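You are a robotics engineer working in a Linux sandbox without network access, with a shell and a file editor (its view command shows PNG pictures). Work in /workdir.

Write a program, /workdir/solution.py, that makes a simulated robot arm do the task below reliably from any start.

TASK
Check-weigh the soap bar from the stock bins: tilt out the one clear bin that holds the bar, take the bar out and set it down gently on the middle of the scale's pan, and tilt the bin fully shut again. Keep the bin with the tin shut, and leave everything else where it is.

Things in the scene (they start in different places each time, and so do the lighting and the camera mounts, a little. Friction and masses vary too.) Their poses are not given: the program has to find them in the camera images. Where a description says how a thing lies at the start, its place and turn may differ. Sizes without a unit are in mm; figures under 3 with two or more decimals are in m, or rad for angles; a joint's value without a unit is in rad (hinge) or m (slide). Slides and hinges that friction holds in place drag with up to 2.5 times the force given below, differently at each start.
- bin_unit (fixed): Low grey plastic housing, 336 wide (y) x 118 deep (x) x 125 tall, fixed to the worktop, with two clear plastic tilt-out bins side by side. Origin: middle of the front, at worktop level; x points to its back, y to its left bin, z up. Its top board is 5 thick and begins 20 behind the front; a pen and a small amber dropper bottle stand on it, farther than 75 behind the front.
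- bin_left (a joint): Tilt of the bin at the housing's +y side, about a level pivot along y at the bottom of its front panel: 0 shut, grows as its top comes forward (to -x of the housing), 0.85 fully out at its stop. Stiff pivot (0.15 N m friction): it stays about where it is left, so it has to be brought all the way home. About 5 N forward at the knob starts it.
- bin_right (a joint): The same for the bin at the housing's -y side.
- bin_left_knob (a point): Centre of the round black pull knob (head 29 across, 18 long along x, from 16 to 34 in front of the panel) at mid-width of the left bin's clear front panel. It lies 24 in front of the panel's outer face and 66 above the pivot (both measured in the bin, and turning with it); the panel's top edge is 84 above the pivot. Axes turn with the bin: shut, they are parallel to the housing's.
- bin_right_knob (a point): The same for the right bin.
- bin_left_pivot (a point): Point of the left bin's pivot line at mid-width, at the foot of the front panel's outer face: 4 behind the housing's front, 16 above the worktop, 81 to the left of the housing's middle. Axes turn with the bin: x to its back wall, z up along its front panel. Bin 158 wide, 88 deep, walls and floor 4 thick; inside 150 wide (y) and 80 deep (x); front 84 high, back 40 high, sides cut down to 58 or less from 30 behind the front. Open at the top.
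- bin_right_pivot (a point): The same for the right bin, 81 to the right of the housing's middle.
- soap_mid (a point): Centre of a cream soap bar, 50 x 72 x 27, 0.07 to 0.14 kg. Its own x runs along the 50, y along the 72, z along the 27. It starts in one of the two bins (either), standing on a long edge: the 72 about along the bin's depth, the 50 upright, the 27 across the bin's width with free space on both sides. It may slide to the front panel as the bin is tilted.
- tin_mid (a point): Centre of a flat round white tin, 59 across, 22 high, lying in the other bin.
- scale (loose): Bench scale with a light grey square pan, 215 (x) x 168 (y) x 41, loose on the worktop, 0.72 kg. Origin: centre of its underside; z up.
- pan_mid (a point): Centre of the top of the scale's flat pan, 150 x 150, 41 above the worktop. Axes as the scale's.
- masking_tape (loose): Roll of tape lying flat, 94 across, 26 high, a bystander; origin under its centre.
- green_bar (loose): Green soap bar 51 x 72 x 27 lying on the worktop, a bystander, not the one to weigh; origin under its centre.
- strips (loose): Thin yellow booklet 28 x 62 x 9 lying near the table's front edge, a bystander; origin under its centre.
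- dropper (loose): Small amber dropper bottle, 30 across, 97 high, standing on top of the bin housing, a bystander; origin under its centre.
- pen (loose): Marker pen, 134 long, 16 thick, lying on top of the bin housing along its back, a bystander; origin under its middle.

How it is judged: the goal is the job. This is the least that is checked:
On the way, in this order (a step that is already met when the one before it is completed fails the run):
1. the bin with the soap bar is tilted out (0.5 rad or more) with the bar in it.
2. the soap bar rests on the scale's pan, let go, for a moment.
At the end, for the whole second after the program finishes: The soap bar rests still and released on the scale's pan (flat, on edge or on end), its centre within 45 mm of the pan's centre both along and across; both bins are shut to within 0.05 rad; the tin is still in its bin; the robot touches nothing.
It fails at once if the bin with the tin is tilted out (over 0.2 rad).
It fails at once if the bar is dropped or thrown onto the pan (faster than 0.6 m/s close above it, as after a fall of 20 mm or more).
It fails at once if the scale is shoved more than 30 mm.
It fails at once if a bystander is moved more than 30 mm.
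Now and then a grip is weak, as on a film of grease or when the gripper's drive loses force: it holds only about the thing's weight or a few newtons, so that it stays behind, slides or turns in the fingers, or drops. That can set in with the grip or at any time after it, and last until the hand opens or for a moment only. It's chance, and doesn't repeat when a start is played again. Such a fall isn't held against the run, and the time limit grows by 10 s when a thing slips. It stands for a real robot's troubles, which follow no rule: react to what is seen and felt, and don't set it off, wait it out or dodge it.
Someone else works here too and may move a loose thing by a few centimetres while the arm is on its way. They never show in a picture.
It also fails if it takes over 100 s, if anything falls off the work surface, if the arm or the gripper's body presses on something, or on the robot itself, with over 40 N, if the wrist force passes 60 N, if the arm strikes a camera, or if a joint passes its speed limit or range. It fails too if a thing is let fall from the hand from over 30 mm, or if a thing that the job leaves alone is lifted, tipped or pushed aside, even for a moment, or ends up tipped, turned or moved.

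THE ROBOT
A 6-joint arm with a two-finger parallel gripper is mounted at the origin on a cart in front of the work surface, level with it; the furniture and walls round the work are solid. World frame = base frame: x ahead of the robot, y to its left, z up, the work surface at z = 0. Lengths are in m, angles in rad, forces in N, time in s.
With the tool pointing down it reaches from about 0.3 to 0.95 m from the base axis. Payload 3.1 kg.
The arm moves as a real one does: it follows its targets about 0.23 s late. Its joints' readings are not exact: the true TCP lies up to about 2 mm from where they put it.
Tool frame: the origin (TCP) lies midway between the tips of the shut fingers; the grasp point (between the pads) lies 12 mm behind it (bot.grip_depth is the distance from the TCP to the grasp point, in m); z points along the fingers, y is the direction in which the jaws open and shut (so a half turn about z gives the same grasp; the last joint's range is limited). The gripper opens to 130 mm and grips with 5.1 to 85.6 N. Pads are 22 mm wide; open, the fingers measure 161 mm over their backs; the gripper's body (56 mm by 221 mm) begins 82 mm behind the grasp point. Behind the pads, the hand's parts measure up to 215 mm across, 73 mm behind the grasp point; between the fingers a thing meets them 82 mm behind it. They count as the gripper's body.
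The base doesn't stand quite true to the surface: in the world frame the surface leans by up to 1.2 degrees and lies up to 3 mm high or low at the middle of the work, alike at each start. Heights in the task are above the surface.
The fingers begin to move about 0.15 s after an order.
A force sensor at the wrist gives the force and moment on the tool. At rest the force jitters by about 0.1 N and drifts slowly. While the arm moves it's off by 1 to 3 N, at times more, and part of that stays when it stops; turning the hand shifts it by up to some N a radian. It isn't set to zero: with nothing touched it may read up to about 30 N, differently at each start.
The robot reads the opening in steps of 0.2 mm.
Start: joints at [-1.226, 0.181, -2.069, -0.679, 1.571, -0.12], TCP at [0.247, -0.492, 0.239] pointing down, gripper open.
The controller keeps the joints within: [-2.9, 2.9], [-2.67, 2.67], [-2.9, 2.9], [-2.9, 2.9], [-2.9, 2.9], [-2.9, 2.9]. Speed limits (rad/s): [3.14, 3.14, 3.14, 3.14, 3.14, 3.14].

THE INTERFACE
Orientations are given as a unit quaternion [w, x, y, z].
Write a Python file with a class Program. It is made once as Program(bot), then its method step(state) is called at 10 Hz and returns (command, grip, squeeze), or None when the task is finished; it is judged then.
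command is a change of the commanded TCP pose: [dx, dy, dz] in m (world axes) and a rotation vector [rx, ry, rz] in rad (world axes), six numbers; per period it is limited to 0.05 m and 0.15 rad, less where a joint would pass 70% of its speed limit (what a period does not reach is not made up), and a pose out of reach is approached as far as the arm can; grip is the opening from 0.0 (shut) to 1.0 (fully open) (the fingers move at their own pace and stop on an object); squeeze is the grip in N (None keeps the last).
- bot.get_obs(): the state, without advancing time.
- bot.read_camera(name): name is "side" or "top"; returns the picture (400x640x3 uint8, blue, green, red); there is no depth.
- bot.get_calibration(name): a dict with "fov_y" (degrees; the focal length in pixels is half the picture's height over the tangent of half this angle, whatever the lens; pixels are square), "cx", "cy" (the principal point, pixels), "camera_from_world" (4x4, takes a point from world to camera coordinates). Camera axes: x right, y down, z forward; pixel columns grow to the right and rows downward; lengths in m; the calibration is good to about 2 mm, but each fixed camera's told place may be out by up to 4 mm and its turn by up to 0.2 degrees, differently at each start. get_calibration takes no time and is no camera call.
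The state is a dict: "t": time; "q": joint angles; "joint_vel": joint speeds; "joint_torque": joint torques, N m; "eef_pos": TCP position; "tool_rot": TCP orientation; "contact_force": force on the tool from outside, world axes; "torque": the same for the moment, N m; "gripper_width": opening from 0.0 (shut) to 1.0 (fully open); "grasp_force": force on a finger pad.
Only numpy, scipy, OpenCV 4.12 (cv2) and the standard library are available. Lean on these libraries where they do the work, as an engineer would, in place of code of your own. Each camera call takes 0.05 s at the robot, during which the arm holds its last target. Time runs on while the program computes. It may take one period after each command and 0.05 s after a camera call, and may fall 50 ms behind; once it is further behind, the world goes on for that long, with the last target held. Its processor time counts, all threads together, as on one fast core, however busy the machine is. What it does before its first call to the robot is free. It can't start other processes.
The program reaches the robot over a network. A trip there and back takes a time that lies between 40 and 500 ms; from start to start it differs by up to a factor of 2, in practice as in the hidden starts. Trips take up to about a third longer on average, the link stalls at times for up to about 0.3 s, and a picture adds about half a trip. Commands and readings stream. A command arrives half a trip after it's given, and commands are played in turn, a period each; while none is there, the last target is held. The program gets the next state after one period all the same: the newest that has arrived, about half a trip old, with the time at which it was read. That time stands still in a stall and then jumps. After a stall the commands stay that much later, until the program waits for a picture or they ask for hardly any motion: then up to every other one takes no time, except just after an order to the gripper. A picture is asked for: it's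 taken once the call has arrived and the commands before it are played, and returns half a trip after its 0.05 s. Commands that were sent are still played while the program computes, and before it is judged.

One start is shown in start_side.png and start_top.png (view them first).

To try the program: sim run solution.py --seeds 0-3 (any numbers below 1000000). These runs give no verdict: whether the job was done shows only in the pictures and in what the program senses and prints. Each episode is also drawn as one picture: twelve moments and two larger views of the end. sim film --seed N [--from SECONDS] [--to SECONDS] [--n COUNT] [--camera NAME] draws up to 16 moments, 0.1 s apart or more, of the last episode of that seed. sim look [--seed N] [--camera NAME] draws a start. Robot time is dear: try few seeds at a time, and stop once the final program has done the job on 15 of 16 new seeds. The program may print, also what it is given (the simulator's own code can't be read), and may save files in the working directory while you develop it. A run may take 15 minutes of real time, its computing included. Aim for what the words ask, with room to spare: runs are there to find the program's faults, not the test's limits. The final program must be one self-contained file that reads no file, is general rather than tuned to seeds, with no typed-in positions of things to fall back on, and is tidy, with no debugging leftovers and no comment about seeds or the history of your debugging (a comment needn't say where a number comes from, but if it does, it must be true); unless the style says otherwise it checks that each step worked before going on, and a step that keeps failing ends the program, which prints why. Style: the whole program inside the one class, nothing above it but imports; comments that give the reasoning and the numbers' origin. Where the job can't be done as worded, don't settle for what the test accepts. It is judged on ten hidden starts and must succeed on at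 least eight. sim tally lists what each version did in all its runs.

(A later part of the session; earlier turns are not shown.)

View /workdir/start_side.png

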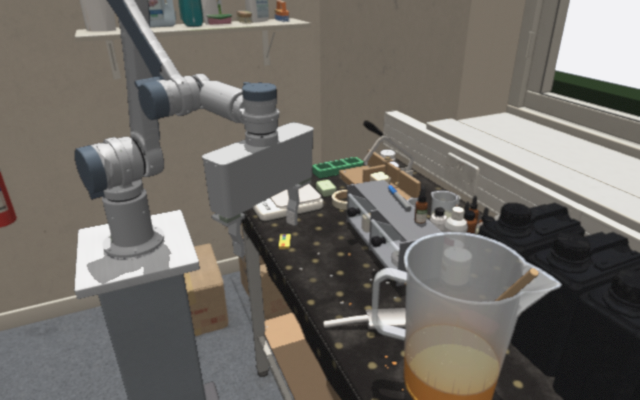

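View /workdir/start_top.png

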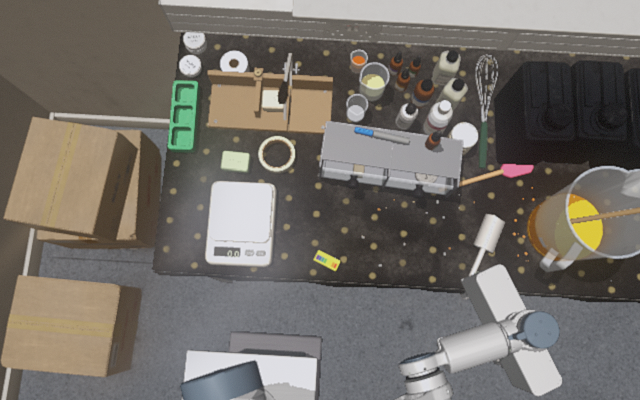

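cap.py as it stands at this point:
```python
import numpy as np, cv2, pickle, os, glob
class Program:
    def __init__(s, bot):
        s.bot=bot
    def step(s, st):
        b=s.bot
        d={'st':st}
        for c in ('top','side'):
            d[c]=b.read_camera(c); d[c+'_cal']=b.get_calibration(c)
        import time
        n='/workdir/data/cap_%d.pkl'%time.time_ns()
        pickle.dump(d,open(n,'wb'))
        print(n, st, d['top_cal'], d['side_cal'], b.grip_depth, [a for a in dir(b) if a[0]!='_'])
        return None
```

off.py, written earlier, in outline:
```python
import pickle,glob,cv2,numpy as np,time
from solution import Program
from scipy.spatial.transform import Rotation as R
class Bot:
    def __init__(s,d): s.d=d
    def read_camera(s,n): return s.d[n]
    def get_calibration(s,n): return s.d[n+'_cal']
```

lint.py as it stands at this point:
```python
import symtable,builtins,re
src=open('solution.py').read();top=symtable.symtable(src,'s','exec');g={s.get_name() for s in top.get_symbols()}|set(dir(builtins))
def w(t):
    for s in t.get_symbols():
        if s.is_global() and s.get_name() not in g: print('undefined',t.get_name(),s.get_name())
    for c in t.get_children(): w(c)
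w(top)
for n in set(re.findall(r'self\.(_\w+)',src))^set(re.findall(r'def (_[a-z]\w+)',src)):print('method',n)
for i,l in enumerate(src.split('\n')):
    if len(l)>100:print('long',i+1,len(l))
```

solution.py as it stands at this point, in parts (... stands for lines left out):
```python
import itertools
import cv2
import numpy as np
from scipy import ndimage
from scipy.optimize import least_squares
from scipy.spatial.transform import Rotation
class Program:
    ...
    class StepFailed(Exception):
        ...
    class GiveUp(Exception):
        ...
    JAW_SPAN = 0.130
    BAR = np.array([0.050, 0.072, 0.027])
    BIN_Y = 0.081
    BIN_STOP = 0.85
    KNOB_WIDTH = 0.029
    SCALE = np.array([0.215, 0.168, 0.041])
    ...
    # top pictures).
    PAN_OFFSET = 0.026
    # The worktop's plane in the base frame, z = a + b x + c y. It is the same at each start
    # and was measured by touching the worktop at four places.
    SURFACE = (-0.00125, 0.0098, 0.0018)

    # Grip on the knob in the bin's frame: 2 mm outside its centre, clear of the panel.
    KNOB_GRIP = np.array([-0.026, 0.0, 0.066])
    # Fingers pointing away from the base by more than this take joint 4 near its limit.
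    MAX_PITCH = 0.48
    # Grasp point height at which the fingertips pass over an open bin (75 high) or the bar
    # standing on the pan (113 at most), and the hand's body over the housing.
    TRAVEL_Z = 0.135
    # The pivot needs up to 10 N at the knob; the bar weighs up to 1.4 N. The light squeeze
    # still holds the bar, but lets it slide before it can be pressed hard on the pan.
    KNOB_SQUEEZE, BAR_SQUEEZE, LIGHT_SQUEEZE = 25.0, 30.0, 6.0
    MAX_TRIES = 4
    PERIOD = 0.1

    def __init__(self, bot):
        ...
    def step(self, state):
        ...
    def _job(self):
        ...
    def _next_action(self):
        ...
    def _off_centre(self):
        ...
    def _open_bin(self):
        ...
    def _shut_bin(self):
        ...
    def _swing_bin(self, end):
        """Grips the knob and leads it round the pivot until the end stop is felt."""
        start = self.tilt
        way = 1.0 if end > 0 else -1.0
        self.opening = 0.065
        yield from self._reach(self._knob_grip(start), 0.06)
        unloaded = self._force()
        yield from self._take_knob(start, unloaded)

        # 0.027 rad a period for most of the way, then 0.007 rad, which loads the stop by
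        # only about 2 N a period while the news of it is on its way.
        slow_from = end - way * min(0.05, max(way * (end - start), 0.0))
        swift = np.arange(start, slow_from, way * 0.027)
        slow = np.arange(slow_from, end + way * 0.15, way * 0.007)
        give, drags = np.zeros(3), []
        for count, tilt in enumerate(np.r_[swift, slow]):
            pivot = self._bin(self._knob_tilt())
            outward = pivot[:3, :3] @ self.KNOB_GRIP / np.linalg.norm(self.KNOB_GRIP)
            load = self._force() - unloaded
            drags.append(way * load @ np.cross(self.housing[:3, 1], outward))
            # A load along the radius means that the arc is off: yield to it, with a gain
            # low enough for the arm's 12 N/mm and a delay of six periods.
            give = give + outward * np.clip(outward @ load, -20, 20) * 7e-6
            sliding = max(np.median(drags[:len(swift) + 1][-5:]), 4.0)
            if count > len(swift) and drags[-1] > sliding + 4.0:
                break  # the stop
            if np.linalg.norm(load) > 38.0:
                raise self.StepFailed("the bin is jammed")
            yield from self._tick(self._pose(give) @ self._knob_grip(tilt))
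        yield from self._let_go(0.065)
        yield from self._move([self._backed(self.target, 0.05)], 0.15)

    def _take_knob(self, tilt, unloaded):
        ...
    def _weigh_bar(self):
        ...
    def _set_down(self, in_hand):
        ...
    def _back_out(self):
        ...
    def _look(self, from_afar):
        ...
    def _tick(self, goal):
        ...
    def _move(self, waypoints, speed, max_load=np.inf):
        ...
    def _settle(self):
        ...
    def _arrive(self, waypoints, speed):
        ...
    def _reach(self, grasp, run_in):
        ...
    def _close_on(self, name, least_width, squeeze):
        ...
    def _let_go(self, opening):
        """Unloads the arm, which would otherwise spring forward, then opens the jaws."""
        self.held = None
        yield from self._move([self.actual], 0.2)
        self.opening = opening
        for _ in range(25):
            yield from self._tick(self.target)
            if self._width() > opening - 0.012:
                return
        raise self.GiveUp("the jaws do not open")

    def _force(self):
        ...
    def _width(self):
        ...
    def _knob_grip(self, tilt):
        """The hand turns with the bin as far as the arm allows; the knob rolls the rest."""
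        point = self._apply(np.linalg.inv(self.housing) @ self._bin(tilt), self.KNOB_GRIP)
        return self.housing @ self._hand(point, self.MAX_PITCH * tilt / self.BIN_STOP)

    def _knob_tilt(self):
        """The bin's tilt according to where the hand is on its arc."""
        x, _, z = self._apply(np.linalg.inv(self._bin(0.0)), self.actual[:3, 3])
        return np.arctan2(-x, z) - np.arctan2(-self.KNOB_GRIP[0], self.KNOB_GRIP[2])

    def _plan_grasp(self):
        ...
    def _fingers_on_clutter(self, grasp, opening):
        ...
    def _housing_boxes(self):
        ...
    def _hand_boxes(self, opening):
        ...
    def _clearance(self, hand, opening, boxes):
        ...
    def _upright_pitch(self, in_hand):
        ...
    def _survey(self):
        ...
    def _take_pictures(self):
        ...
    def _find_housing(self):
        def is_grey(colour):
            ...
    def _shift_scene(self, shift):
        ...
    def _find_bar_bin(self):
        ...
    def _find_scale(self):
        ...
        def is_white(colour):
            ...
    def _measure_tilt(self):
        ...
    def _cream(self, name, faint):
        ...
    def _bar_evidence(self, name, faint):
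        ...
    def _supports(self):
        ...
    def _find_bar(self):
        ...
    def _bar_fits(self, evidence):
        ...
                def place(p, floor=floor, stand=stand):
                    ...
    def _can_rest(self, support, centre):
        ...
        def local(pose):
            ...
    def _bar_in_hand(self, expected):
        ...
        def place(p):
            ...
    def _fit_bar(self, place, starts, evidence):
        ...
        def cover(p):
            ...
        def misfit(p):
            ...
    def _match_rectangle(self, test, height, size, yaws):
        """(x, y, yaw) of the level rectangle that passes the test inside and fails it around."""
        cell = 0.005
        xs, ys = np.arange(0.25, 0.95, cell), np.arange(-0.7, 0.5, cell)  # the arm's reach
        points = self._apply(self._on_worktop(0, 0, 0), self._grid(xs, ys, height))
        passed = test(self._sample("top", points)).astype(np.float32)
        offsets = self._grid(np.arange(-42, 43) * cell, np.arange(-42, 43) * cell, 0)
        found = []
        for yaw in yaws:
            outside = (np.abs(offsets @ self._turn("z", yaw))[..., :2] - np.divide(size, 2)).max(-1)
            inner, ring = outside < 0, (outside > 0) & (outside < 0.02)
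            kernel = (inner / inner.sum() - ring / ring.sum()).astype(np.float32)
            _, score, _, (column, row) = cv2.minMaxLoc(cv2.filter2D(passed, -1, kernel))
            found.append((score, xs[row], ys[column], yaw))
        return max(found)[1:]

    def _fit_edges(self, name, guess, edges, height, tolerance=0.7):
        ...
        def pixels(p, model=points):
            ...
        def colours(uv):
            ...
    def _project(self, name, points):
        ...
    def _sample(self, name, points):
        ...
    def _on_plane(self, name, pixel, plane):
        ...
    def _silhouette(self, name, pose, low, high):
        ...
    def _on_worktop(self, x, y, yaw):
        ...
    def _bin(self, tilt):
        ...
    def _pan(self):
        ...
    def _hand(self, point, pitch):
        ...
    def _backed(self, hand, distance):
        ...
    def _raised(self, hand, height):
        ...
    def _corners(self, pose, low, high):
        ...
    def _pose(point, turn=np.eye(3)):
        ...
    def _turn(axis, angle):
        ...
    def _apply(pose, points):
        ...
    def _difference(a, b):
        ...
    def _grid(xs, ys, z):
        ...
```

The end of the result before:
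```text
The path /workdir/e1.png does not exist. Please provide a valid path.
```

```bash
cd /workdir; sim run cap.py --seeds 114 >/dev/null; cat > h.py <<'E'
from off import *
d=pickle.load(open(sorted(glob.glob('data/cap_*'))[-1],'rb'));p=Program(Bot(d))
m=p._match_rectangle;fe=p._fit_edges
def M(*a): r=m(*a);print('match',r);return r
def F(*a,**k): r=fe(*a,**k);print('fit',a[0],r);return r
p._match_rectangle=M;p._fit_edges=F
try:p._survey()
except Exception as e:print(e)
c=d['top'].astype('f4');g=((np.ptp(c,axis=-1)<.2*c.max(-1))&(c.min(-1)>85)).astype('u1')*255
cv2.imwrite('t.png',cv2.resize(np.vstack([d['top'],cv2.cvtColor(g,8)]),None,fx=1.8,fy=1.8));print(d['top'][150,370],d['top'][230,370])
E
python3 h.py
```

View /workdir/t.png

```text
match (np.float64(0.25), np.float64(-0.33499999999999963), np.float64(6.661338147750939e-16))
fit top (array([ 0.2009, -0.3351,  0.0029]), np.float64(0.4074074074074074))
the bin housing cannot be seen
[181 177 178] [85 88 94]
```

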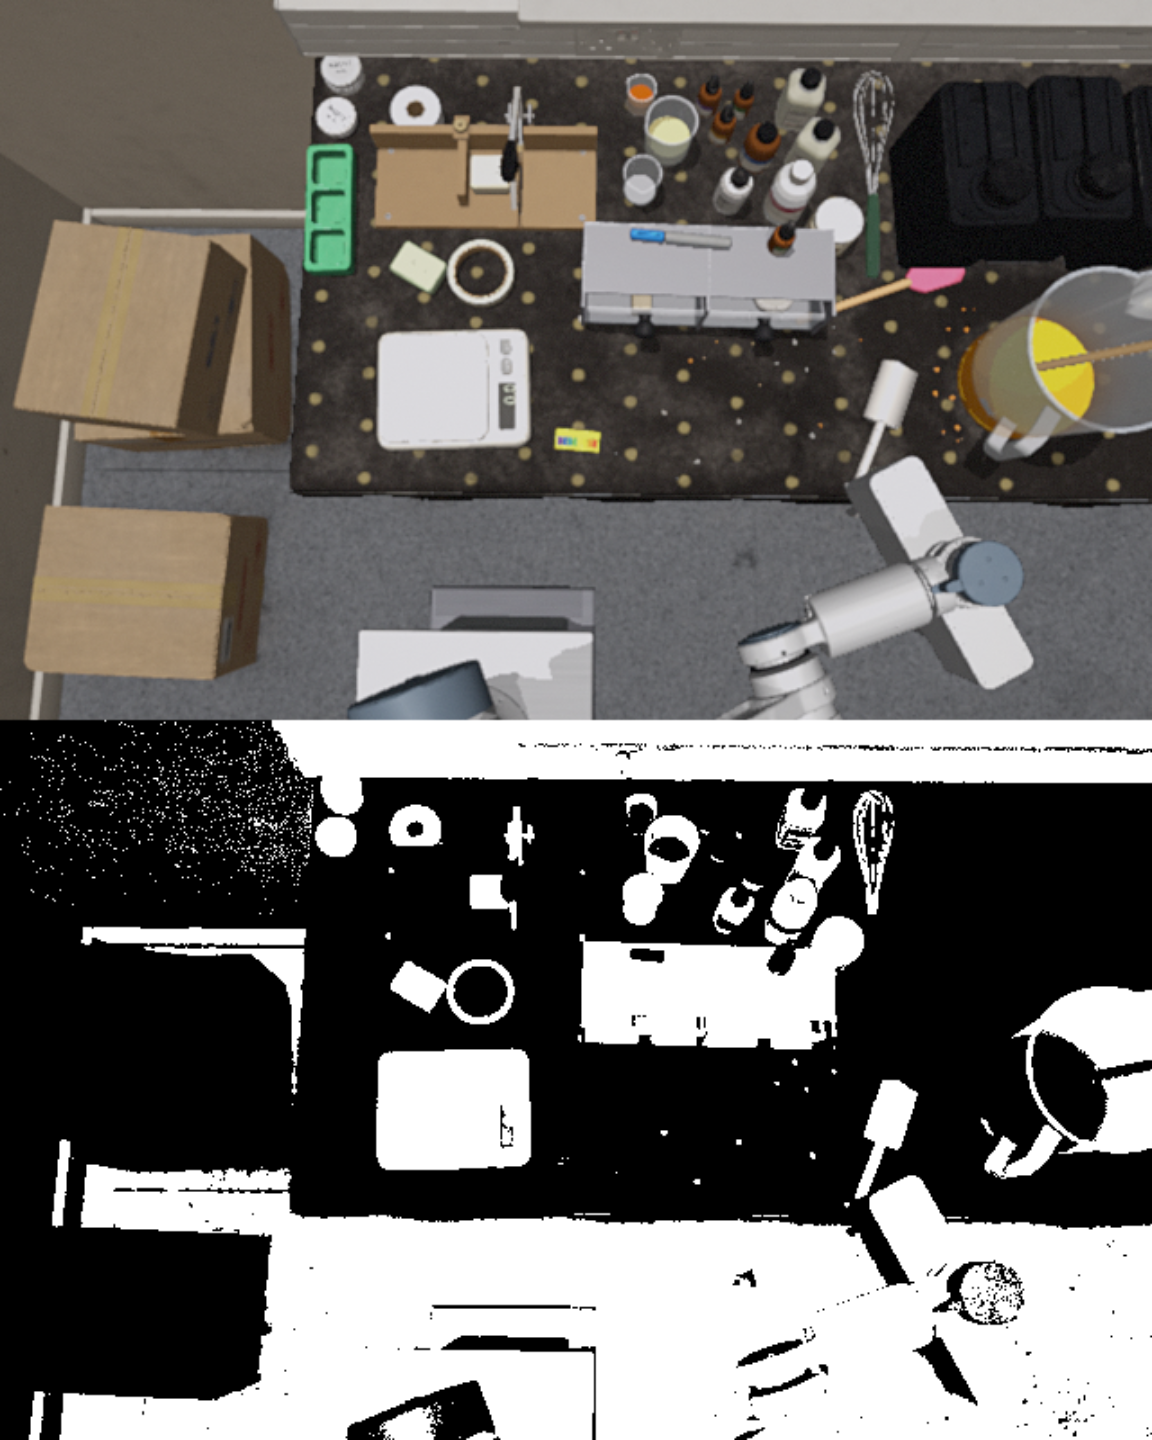

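```bash
cd /workdir; python3 - <<'E'
s=open('solution.py').read()
a='''            _, score, _, (column, row) = cv2.minMaxLoc(cv2.filter2D(passed, -1, kernel))
'''
assert a in s
s=s.replace(a,'''            # Extending the border keeps the floor and the wall there from looking bounded.
            scores = cv2.filter2D(passed, -1, kernel, borderType=cv2.BORDER_REPLICATE)
            _, score, _, (column, row) = cv2.minMaxLoc(scores)
''')
open('solution.py','w').write(s)
E
python3 lint.py; cat > h2.py <<'E'
from off import *
import solution
f2=cv2.filter2D;maps=[]
def F(*a,**k): r=f2(*a,**k);maps.append(r);return r
cv2.filter2D=F
for f in sorted(glob.glob('data/cap_*')):
    p=Program(Bot(pickle.load(open(f,'rb'))));m=p._match_rectangle;fe=p._fit_edges;o=[]
    def M(*a):
        maps.clear();r=m(*a);S=np.max(maps,0);i,j=np.unravel_index(S.argmax(),S.shape);b=S.max();S[max(i-16,0):i+16,max(j-24,0):j+24]=0;o.append('best %.2f rival %.2f'%(b,S.max()));return r
    def E(*a,**k): r=fe(*a,**k);o.append('q%.2f'%r[1]);return r
    p._match_rectangle=M;p._fit_edges=E;p._survey();print(*o,p.housing[:2,3],p.side)
E
python3 h2.py
```

```text
best 0.82 rival 0.44 q0.93 q0.84 best 0.86 rival 0.49 q1.00 [ 0.5687 -0.295 ] -1
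best 0.88 rival 0.45 q0.95 q0.72 best 0.90 rival 0.52 q1.00 [ 0.5635 -0.233 ] -1
best 0.86 rival 0.45 q0.94 q0.83 best 0.90 rival 0.59 q1.00 [ 0.544  -0.3021] -1
best 0.83 rival 0.45 q0.96 q0.79 best 0.90 rival 0.52 q1.00 [ 0.5537 -0.2922] -1
best 0.84 rival 0.46 q0.91 q0.75 best 0.91 rival 0.56 q1.00 [ 0.5744 -0.2485] 1
best 0.80 rival 0.44 q0.95 q0.80 best 0.92 rival 0.50 q1.00 [ 0.5785 -0.2751] -1
best 0.82 rival 0.44 q0.88 q0.80 best 0.91 rival 0.59 q0.99 [ 0.5661 -0.291 ] 1
best 0.86 rival 0.47 q0.96 q0.78 best 0.87 rival 0.49 q1.00 [ 0.5676 -0.2393] -1
best 0.85 rival 0.44 q0.98 q0.84 best 0.88 rival 0.58 q1.00 [ 0.5552 -0.2345] 1
best 0.77 rival 0.45 q0.84 q0.69 best 0.91 rival 0.58 q1.00 [ 0.58   -0.2916] 1
best 0.74 rival 0.44 q0.81 q0.63 best 0.91 rival 0.48 q1.00 [ 0.5818 -0.2992] -1
best 0.86 rival 0.46 q0.93 q0.81 best 0.89 rival 0.46 q1.00 [ 0.5425 -0.2778] 1
best 0.84 rival 0.42 q0.96 q0.84 best 0.90 rival 0.48 q1.00 [ 0.5643 -0.28  ] 1
best 0.85 rival 0.45 q0.90 q0.86 best 0.91 rival 0.51 q0.99 [ 0.5791 -0.2445] -1
best 0.75 rival 0.44 q0.88 q0.77 best 0.91 rival 0.55 q1.00 [ 0.5763 -0.2834] 1
best 0.84 rival 0.44 q0.91 q0.75 best 0.92 rival 0.59 q1.00 [ 0.5699 -0.2455] 1
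best 0.77 rival 0.44 q0.94 q0.81 best 0.92 rival 0.58 q1.00 [ 0.5687 -0.3106] 1
```

```bash
cd /workdir; sim run solution.py --seeds 200-207 | grep -v drawn
```

```text
seed 200: ran (49.34 s, 0.26 s of it while the program computed)
  peaks (forces smoothed over 0.04 s; joint_speed as a share of its limit): {'wrist_N': 22.59, 'joint_speed': 0.39}
  printed:
    Done: the bar is 3 mm from the pan's centre and its bin is shut (tilt 0.000 rad).
seed 201: ran (52.07 s, 0.38 s of it while the program computed)
  peaks (forces smoothed over 0.04 s; joint_speed as a share of its limit): {'wrist_N': 30.85, 'joint_speed': 0.38}
  printed:
    Done: the bar is 2 mm from the pan's centre and its bin is shut (tilt 0.000 rad).
seed 202: ran (50.39 s, 0.25 s of it while the program computed)
  peaks (forces smoothed over 0.04 s; joint_speed as a share of its limit): {'wrist_N': 24.13, 'joint_speed': 0.24}
  printed:
    Done: the bar is 1 mm from the pan's centre and its bin is shut (tilt 0.000 rad).
seed 203: ran (49.37 s, 0.21 s of it while the program computed)
  peaks (forces smoothed over 0.04 s; joint_speed as a share of its limit): {'wrist_N': 24.97, 'joint_speed': 0.37}
  printed:
    Done: the bar is 3 mm from the pan's centre and its bin is shut (tilt 0.000 rad).
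seed 204: ran (49.49 s, 0.17 s of it while the program computed)
  peaks (forces smoothed over 0.04 s; joint_speed as a share of its limit): {'wrist_N': 21.04, 'joint_speed': 0.4}
  printed:
    Done: the bar is 1 mm from the pan's centre and its bin is shut (tilt 0.000 rad).
seed 205: ran (52.18 s, 0.29 s of it while the program computed)
  peaks (forces smoothed over 0.04 s; joint_speed as a share of its limit): {'wrist_N': 26.9, 'joint_speed': 0.37}
  printed:
    Done: the bar is 3 mm from the pan's centre and its bin is shut (tilt 0.000 rad).
seed 206: ran (49.97 s, 0.17 s of it while the program computed)
  peaks (forces smoothed over 0.04 s; joint_speed as a share of its limit): {'wrist_N': 21.81, 'joint_speed': 0.25}
  printed:
    Done: the bar is 2 mm from the pan's centre and its bin is shut (tilt 0.000 rad).
seed 207: ran (49.16 s, 0.27 s of it while the program computed)
  peaks (forces smoothed over 0.04 s; joint_speed as a share of its limit): {'wrist_N': 17.97, 'joint_speed': 0.25}
  printed:
    Done: the bar is 3 mm from the pan's centre and its bin is shut (tilt 0.000 rad).
8 run
```

```bash
cd /workdir; sim run solution.py --seeds 208-215 | grep -v drawn; python3 - <<'E'
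import cv2,glob,numpy as np
T=[]
for s in range(200,216):
    g=glob.glob('pics/film_*_%d.png'%s)
    if not g: print('no picture',s);T.append(np.zeros((200,370,3),'u1'));continue
    e=cv2.imread(g[0])[675:,:600][135:335,110:480].copy();cv2.putText(e,str(s),(2,14),0,.5,(0,255,0));T.append(e)
cv2.imwrite('e0.png',cv2.resize(np.vstack([np.hstack(T[i:i+4]) for i in range(0,16,4)]),None,fx=1.3,fy=1.3,interpolation=2))
E
sim tally | tail -3
```

View /workdir/e0.png

```text
seed 208: ran (49.51 s, 0.17 s of it while the program computed)
  peaks (forces smoothed over 0.04 s; joint_speed as a share of its limit): {'wrist_N': 21.0, 'joint_speed': 0.24}
  printed:
    Done: the bar is 2 mm from the pan's centre and its bin is shut (tilt 0.000 rad).
seed 209: ran (51.08 s, 0.16 s of it while the program computed)
  peaks (forces smoothed over 0.04 s; joint_speed as a share of its limit): {'wrist_N': 19.3, 'joint_speed': 0.27}
  printed:
    Done: the bar is 4 mm from the pan's centre and its bin is shut (tilt 0.000 rad).
seed 210: ran (48.92 s, 0.36 s of it while the program computed)
  peaks (forces smoothed over 0.04 s; joint_speed as a share of its limit): {'wrist_N': 24.81, 'joint_speed': 0.25}
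  printed:
    Done: the bar is 2 mm from the pan's centre and its bin is shut (tilt 0.000 rad).
seed 211: ran (50.98 s, 0.28 s of it while the program computed)
  peaks (forces smoothed over 0.04 s; joint_speed as a share of its limit): {'wrist_N': 21.16, 'joint_speed': 0.41}
  printed:
    Done: the bar is 4 mm from the pan's centre and its bin is shut (tilt 0.005 rad).
seed 212: ran (50.32 s, 0.28 s of it while the program computed)
  peaks (forces smoothed over 0.04 s; joint_speed as a share of its limit): {'wrist_N': 19.53, 'joint_speed': 0.23}
  printed:
    Done: the bar is 1 mm from the pan's centre and its bin is shut (tilt 0.000 rad).
seed 213: ran (48.43 s, 0.28 s of it while the program computed)
  peaks (forces smoothed over 0.04 s; joint_speed as a share of its limit): {'wrist_N': 20.68, 'joint_speed': 0.4}
  printed:
    Done: the bar is 3 mm from the pan's centre and its bin is shut (tilt 0.000 rad).
seed 214: ran (50.66 s, 0.33 s of it while the program computed)
  peaks (forces smoothed over 0.04 s; joint_speed as a share of its limit): {'wrist_N': 21.2, 'joint_speed': 0.23}
  printed:
    Done: the bar is 2 mm from the pan's centre and its bin is shut (tilt 0.000 rad).
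seed 215: ran (47.21 s, 0.28 s of it while the program computed)
  peaks (forces smoothed over 0.04 s; joint_speed as a share of its limit): {'wrist_N': 17.64, 'joint_speed': 0.36}
  printed:
    Done: the bar is 1 mm from the pan's centre and its bin is shut (tilt 0.000 rad).
8 run
version 11, inj_g.py: 1 runs, on seeds 15; peak wrist force 29 N, highest fall 0 mm, largest shift of a thing to be left alone 0 mm
version 12, solution.py: 16 runs, on seeds 100-115; peak wrist force 33 N, highest fall 0 mm, largest shift of a thing to be left alone 0 mm
version 13, solution.py as it stands: 16 runs, on seeds 200-215; peak wrist force 31 N, highest fall 0 mm, largest shift of a thing to be left alone 10 mm
```

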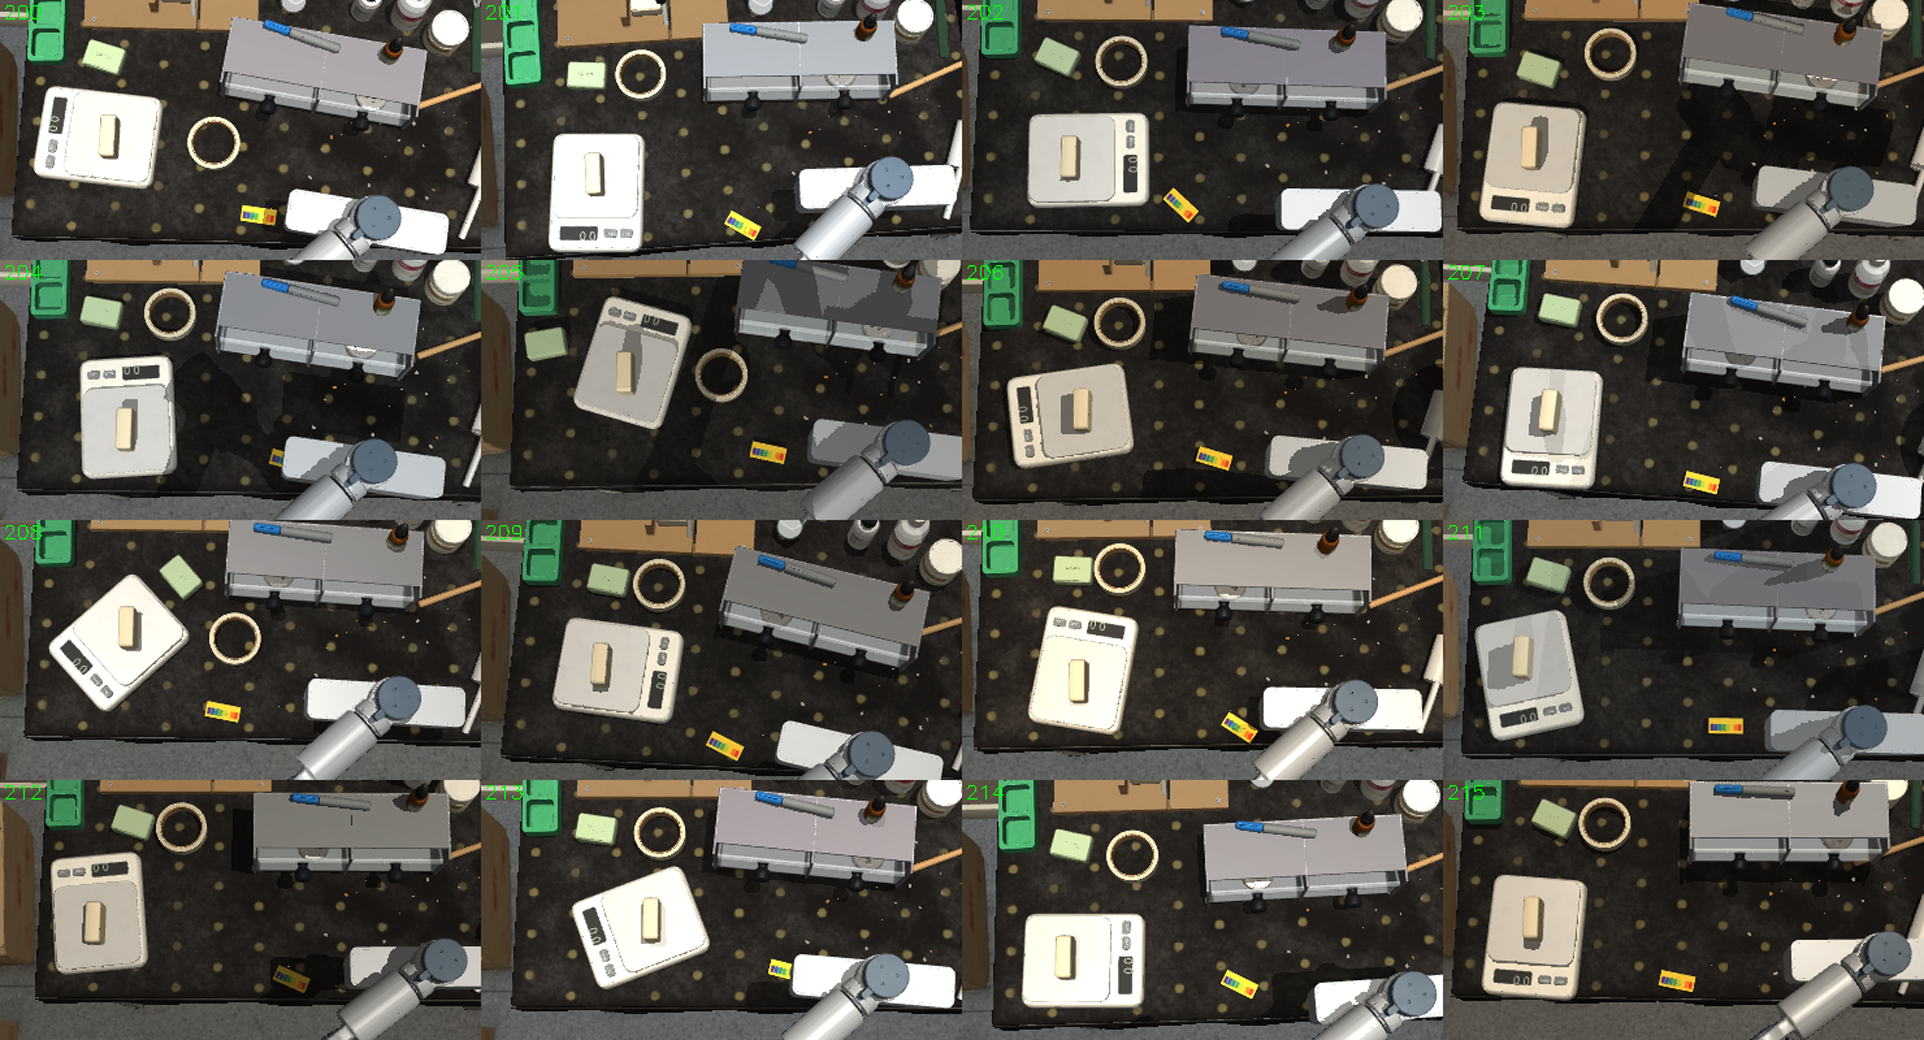

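```bash
cd /workdir; for s in $(seq 200 215); do sim film --seed $s --from 0 --to 47 --n 2 --camera top; done > films.txt; head -2 films.txt; python3 - <<'E'
import cv2,numpy as np
T=[]
for s,l in zip(range(200,216),open('films.txt')):
    im=cv2.imread(l.split()[-1]);h,w=im.shape[:2]
    if s==200:print(im.shape);cv2.imwrite('one.png',im)
E
```

View /workdir/one.png

```text
picture: /workdir/pics/part_2_200.png
picture: /workdir/pics/part_3_201.png
(450, 1200, 3)
```

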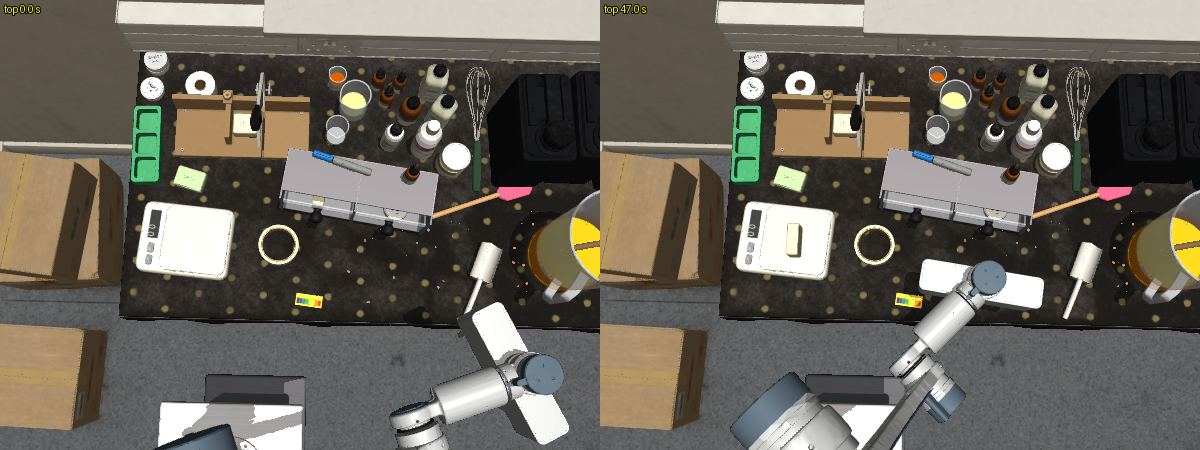

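```bash
cd /workdir; python3 - <<'E'
import cv2,numpy as np
T=[]
for s,l in zip(range(200,216),open('films.txt')):
    im=cv2.imread(l.split()[-1]);d=cv2.absdiff(im[:,:600],im[:,600:])[130:330,110:480].copy();cv2.putText(d,str(s),(2,14),0,.5,(0,255,0));T.append(d)
cv2.imwrite('e0.png',np.vstack([np.hstack(T[i:i+4]) for i in range(0,16,4)]))
E
sim film --seed 200 --from 8.5 --to 12.2 --n 8 --camera side;  sim film --seed 200 --from 0 --to 47 --n 16 --camera top
```

View /workdir/e0.png

```text
picture: /workdir/pics/part_18_200.png
picture: /workdir/pics/part_19_200.png
```

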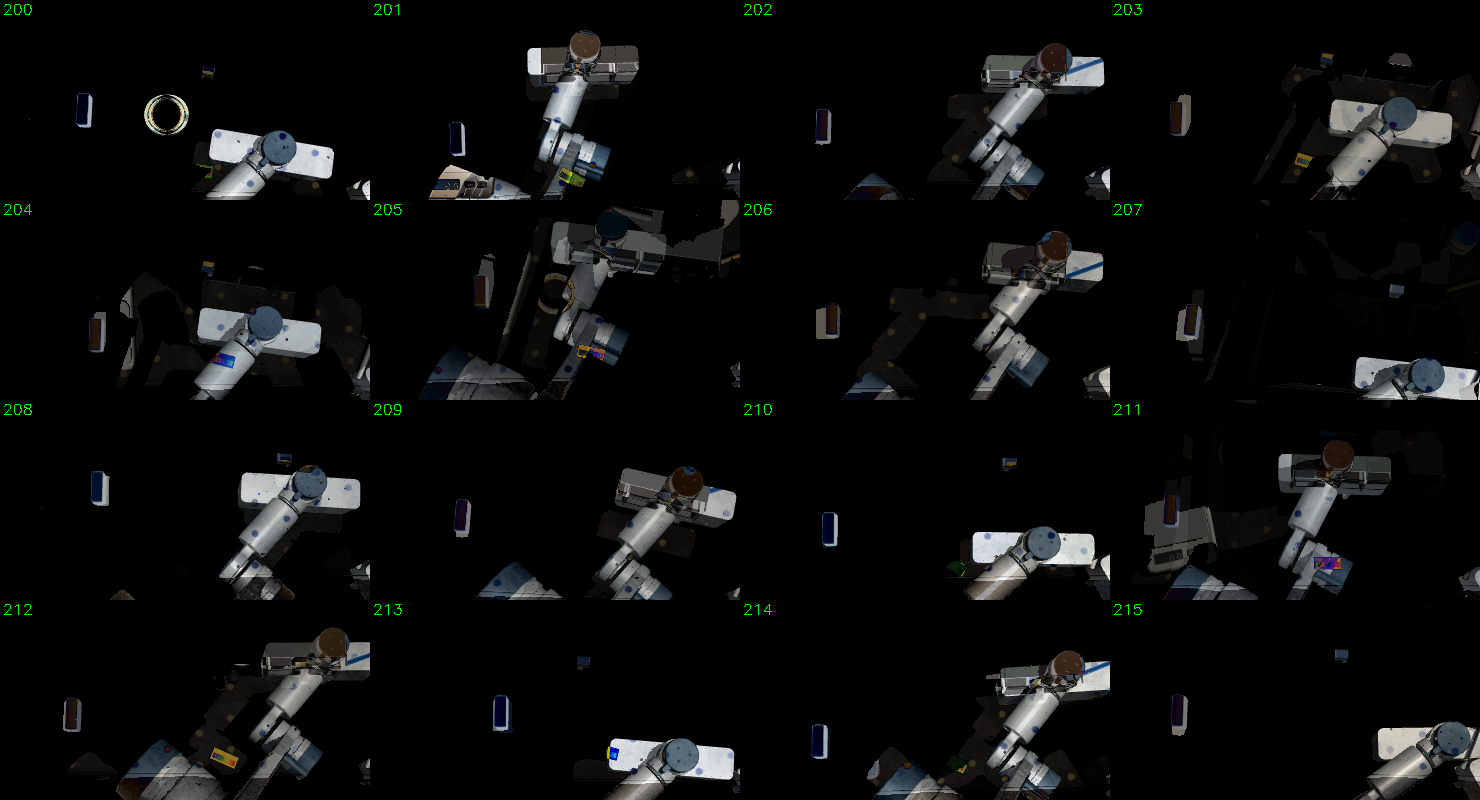

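View /workdir/pics/part_18_200.png

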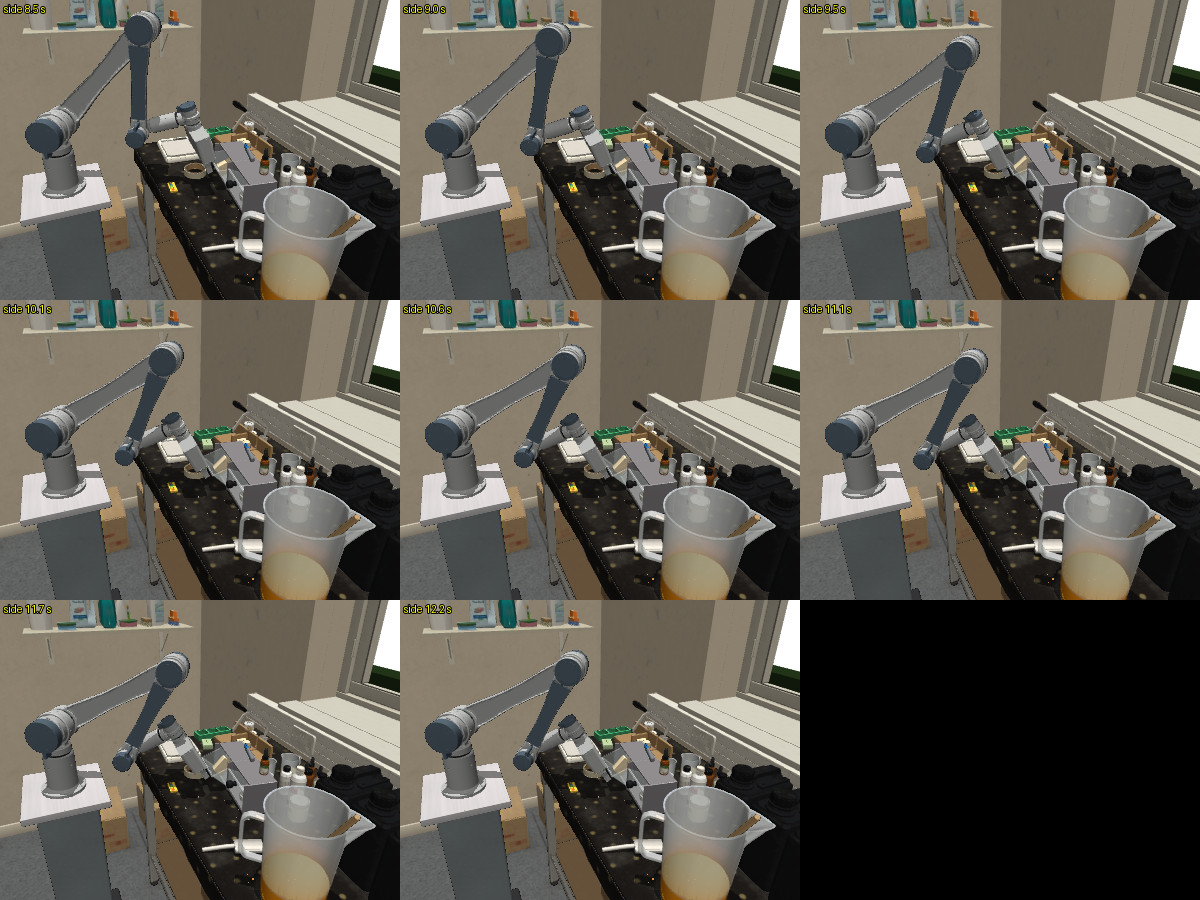

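```bash
cd /workdir; python3 - <<'E'
s=open('solution.py').read()
def rep(a,b):
    global s
    assert s.count(a)==1,a
    s=s.replace(a,b)
rep('''    KNOB_GRIP = np.array([-0.026, 0.0, 0.066])
''','''    KNOB_GRIP = np.array([-0.026, 0.0, 0.066])
    # Fully out, the knob is only 40 above the worktop, where things up to 27 high may lie
    # beside it. So it is held this much nearer the fingertips than the grasp point, which
    # keeps them 28 high, and the jaws open only 6 mm clear of it on each side.
    KNOB_SHALLOW, KNOB_OPENING = 0.004, 0.041
''')
rep("        self.opening = 0.065\n","        # Near shut, the knob is high up and may not have been felt yet: open wider.\n        self.opening = 0.065 if start < 0.3 else self.KNOB_OPENING\n")
rep("self._let_go(0.065)","self._let_go(self.KNOB_OPENING)")
rep("self._width() > opening - 0.012","self._width() > opening - 0.005")
rep('''        return self.housing @ self._hand(point, self.MAX_PITCH * tilt / self.BIN_STOP)
''','''        hand = self.housing @ self._hand(point, self.MAX_PITCH * tilt / self.BIN_STOP)
        return self._backed(hand, self.KNOB_SHALLOW)
''')
rep('''        x, _, z = self._apply(np.linalg.inv(self._bin(0.0)), self.actual[:3, 3])
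''','''        knob = self._backed(self.actual, -self.KNOB_SHALLOW)[:3, 3]
        x, _, z = self._apply(np.linalg.inv(self._bin(0.0)), knob)
''')
open('solution.py','w').write(s)
E
python3 lint.py; sim run solution.py --seeds 200; sim tally | tail -1
```

```text
seed 200: ran (49.94 s, 0.24 s of it while the program computed)
  peaks (forces smoothed over 0.04 s; joint_speed as a share of its limit): {'wrist_N': 22.24, 'joint_speed': 0.4}
  printed:
    Done: the bar is 2 mm from the pan's centre and its bin is shut (tilt 0.000 rad).
seed 200 drawn, picture: /workdir/pics/film_78_200.png
1 run
version 14, solution.py as it stands: 1 runs, on seeds 200; peak wrist force 22 N, highest fall 0 mm, largest shift of a thing to be left alone 0 mm
```

```bash
cd /workdir; sim run solution.py --seeds 300-307 | grep -v -e drawn -e printed:; sim tally | tail -1
```

```text
seed 300: ran (49.75 s, 0.48 s of it while the program computed)
  peaks (forces smoothed over 0.04 s; joint_speed as a share of its limit): {'wrist_N': 18.17, 'joint_speed': 0.26}
    Done: the bar is 3 mm from the pan's centre and its bin is shut (tilt 0.000 rad).
seed 301: ran (48.5 s, 0.24 s of it while the program computed)
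  peaks (forces smoothed over 0.04 s; joint_speed as a share of its limit): {'wrist_N': 21.71, 'joint_speed': 0.22}
    Done: the bar is 3 mm from the pan's centre and its bin is shut (tilt 0.000 rad).
seed 302: ran (52.83 s, 0.26 s of it while the program computed)
  peaks (forces smoothed over 0.04 s; joint_speed as a share of its limit): {'wrist_N': 22.89, 'joint_speed': 0.39}
    Done: the bar is 2 mm from the pan's centre and its bin is shut (tilt 0.000 rad).
seed 303: ran (49.61 s, 0.4 s of it while the program computed)
  peaks (forces smoothed over 0.04 s; joint_speed as a share of its limit): {'wrist_N': 21.78, 'joint_speed': 0.26}
    Done: the bar is 2 mm from the pan's centre and its bin is shut (tilt 0.000 rad).
seed 304: ran (51.22 s, 0.27 s of it while the program computed)
  peaks (forces smoothed over 0.04 s; joint_speed as a share of its limit): {'wrist_N': 21.81, 'joint_speed': 0.42}
    Done: the bar is 1 mm from the pan's centre and its bin is shut (tilt 0.005 rad).
seed 305: ran (49.18 s, 0.34 s of it while the program computed)
  peaks (forces smoothed over 0.04 s; joint_speed as a share of its limit): {'wrist_N': 21.03, 'joint_speed': 0.25}
    Done: the bar is 1 mm from the pan's centre and its bin is shut (tilt 0.000 rad).
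seed 306: ran (52.03 s, 0.31 s of it while the program computed)
  peaks (forces smoothed over 0.04 s; joint_speed as a share of its limit): {'wrist_N': 26.04, 'joint_speed': 0.22}
    Done: the bar is 2 mm from the pan's centre and its bin is shut (tilt 0.000 rad).
seed 307: ran (49.85 s, 0.34 s of it while the program computed)
  peaks (forces smoothed over 0.04 s; joint_speed as a share of its limit): {'wrist_N': 24.01, 'joint_speed': 0.23}
    Done: the bar is 1 mm from the pan's centre and its bin is shut (tilt 0.000 rad).
8 run
version 14, solution.py as it stands: 9 runs, on seeds 200,300-307; peak wrist force 26 N, highest fall 0 mm, largest shift of a thing to be left alone 0 mm
```

```bash
cd /workdir; sim run solution.py --seeds 308-315 | grep -v -e drawn -e printed:; sim tally | tail -1; python3 - <<'E'
import cv2,glob,numpy as np
T=[]
for s in range(300,316):
    g=glob.glob('pics/film_*_%d.png'%s)
    if not g: print('no picture',s);T.append(np.zeros((200,370,3),'u1'));continue
    e=cv2.imread(g[0])[675:,:600][135:335,110:480].copy();cv2.putText(e,str(s),(2,14),0,.5,(0,255,0));T.append(e)
cv2.imwrite('e0.png',cv2.resize(np.vstack([np.hstack(T[i:i+4]) for i in range(0,16,4)]),None,fx=1.3,fy=1.3,interpolation=2))
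E
sed -n '330,$p' solution.py | grep -n -i -E "seed|debug|print|open\(" 
```

View /workdir/e0.png

```text
seed 308: ran (48.25 s, 0.24 s of it while the program computed)
  peaks (forces smoothed over 0.04 s; joint_speed as a share of its limit): {'wrist_N': 19.85, 'joint_speed': 0.4}
    Done: the bar is 2 mm from the pan's centre and its bin is shut (tilt 0.000 rad).
seed 309: ran (52.69 s, 0.24 s of it while the program computed)
  peaks (forces smoothed over 0.04 s; joint_speed as a share of its limit): {'wrist_N': 31.25, 'joint_speed': 0.39}
    Done: the bar is 1 mm from the pan's centre and its bin is shut (tilt 0.000 rad).
seed 310: ran (51.67 s, 0.33 s of it while the program computed)
  peaks (forces smoothed over 0.04 s; joint_speed as a share of its limit): {'wrist_N': 23.24, 'joint_speed': 0.43}
    Done: the bar is 2 mm from the pan's centre and its bin is shut (tilt 0.000 rad).
seed 311: ran (53.07 s, 0.22 s of it while the program computed)
  peaks (forces smoothed over 0.04 s; joint_speed as a share of its limit): {'wrist_N': 27.2, 'joint_speed': 0.42}
    Done: the bar is 1 mm from the pan's centre and its bin is shut (tilt 0.000 rad).
seed 312: ran (48.85 s, 0.32 s of it while the program computed)
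  peaks (forces smoothed over 0.04 s; joint_speed as a share of its limit): {'wrist_N': 20.04, 'joint_speed': 0.26}
    Done: the bar is 3 mm from the pan's centre and its bin is shut (tilt 0.000 rad).
seed 313: ran (48.31 s, 0.23 s of it while the program computed)
  peaks (forces smoothed over 0.04 s; joint_speed as a share of its limit): {'wrist_N': 20.9, 'joint_speed': 0.25}
    Done: the bar is 1 mm from the pan's centre and its bin is shut (tilt 0.000 rad).
seed 314: ran (51.91 s, 0.27 s of it while the program computed)
  peaks (forces smoothed over 0.04 s; joint_speed as a share of its limit): {'wrist_N': 21.9, 'joint_speed': 0.39}
    Done: the bar is 2 mm from the pan's centre and its bin is shut (tilt 0.000 rad).
seed 315: ran (51.11 s, 0.28 s of it while the program computed)
  peaks (forces smoothed over 0.04 s; joint_speed as a share of its limit): {'wrist_N': 21.24, 'joint_speed': 0.41}
    Done: the bar is 2 mm from the pan's centre and its bin is shut (tilt 0.000 rad).
8 run
version 14, solution.py as it stands: 17 runs, on seeds 200,300-315; peak wrist force 31 N, highest fall 0 mm, largest shift of a thing to be left alone 0 mm
```

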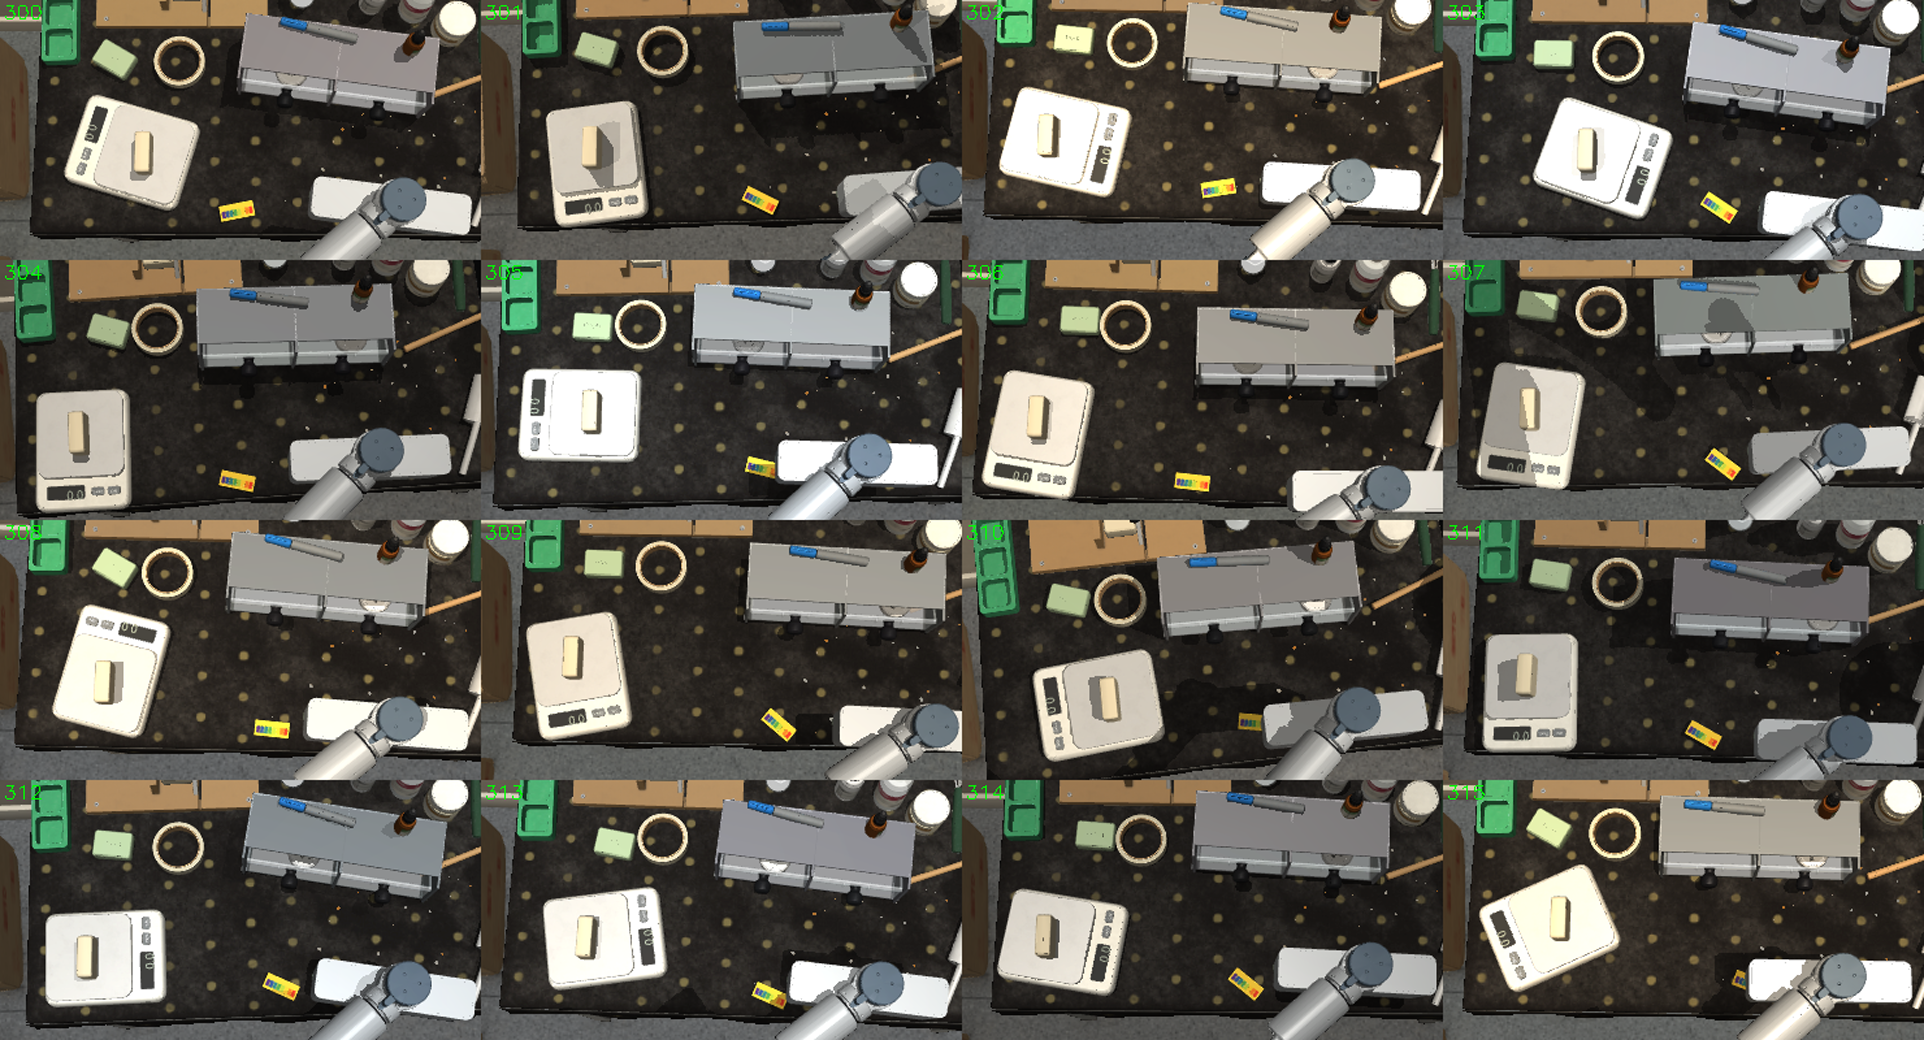

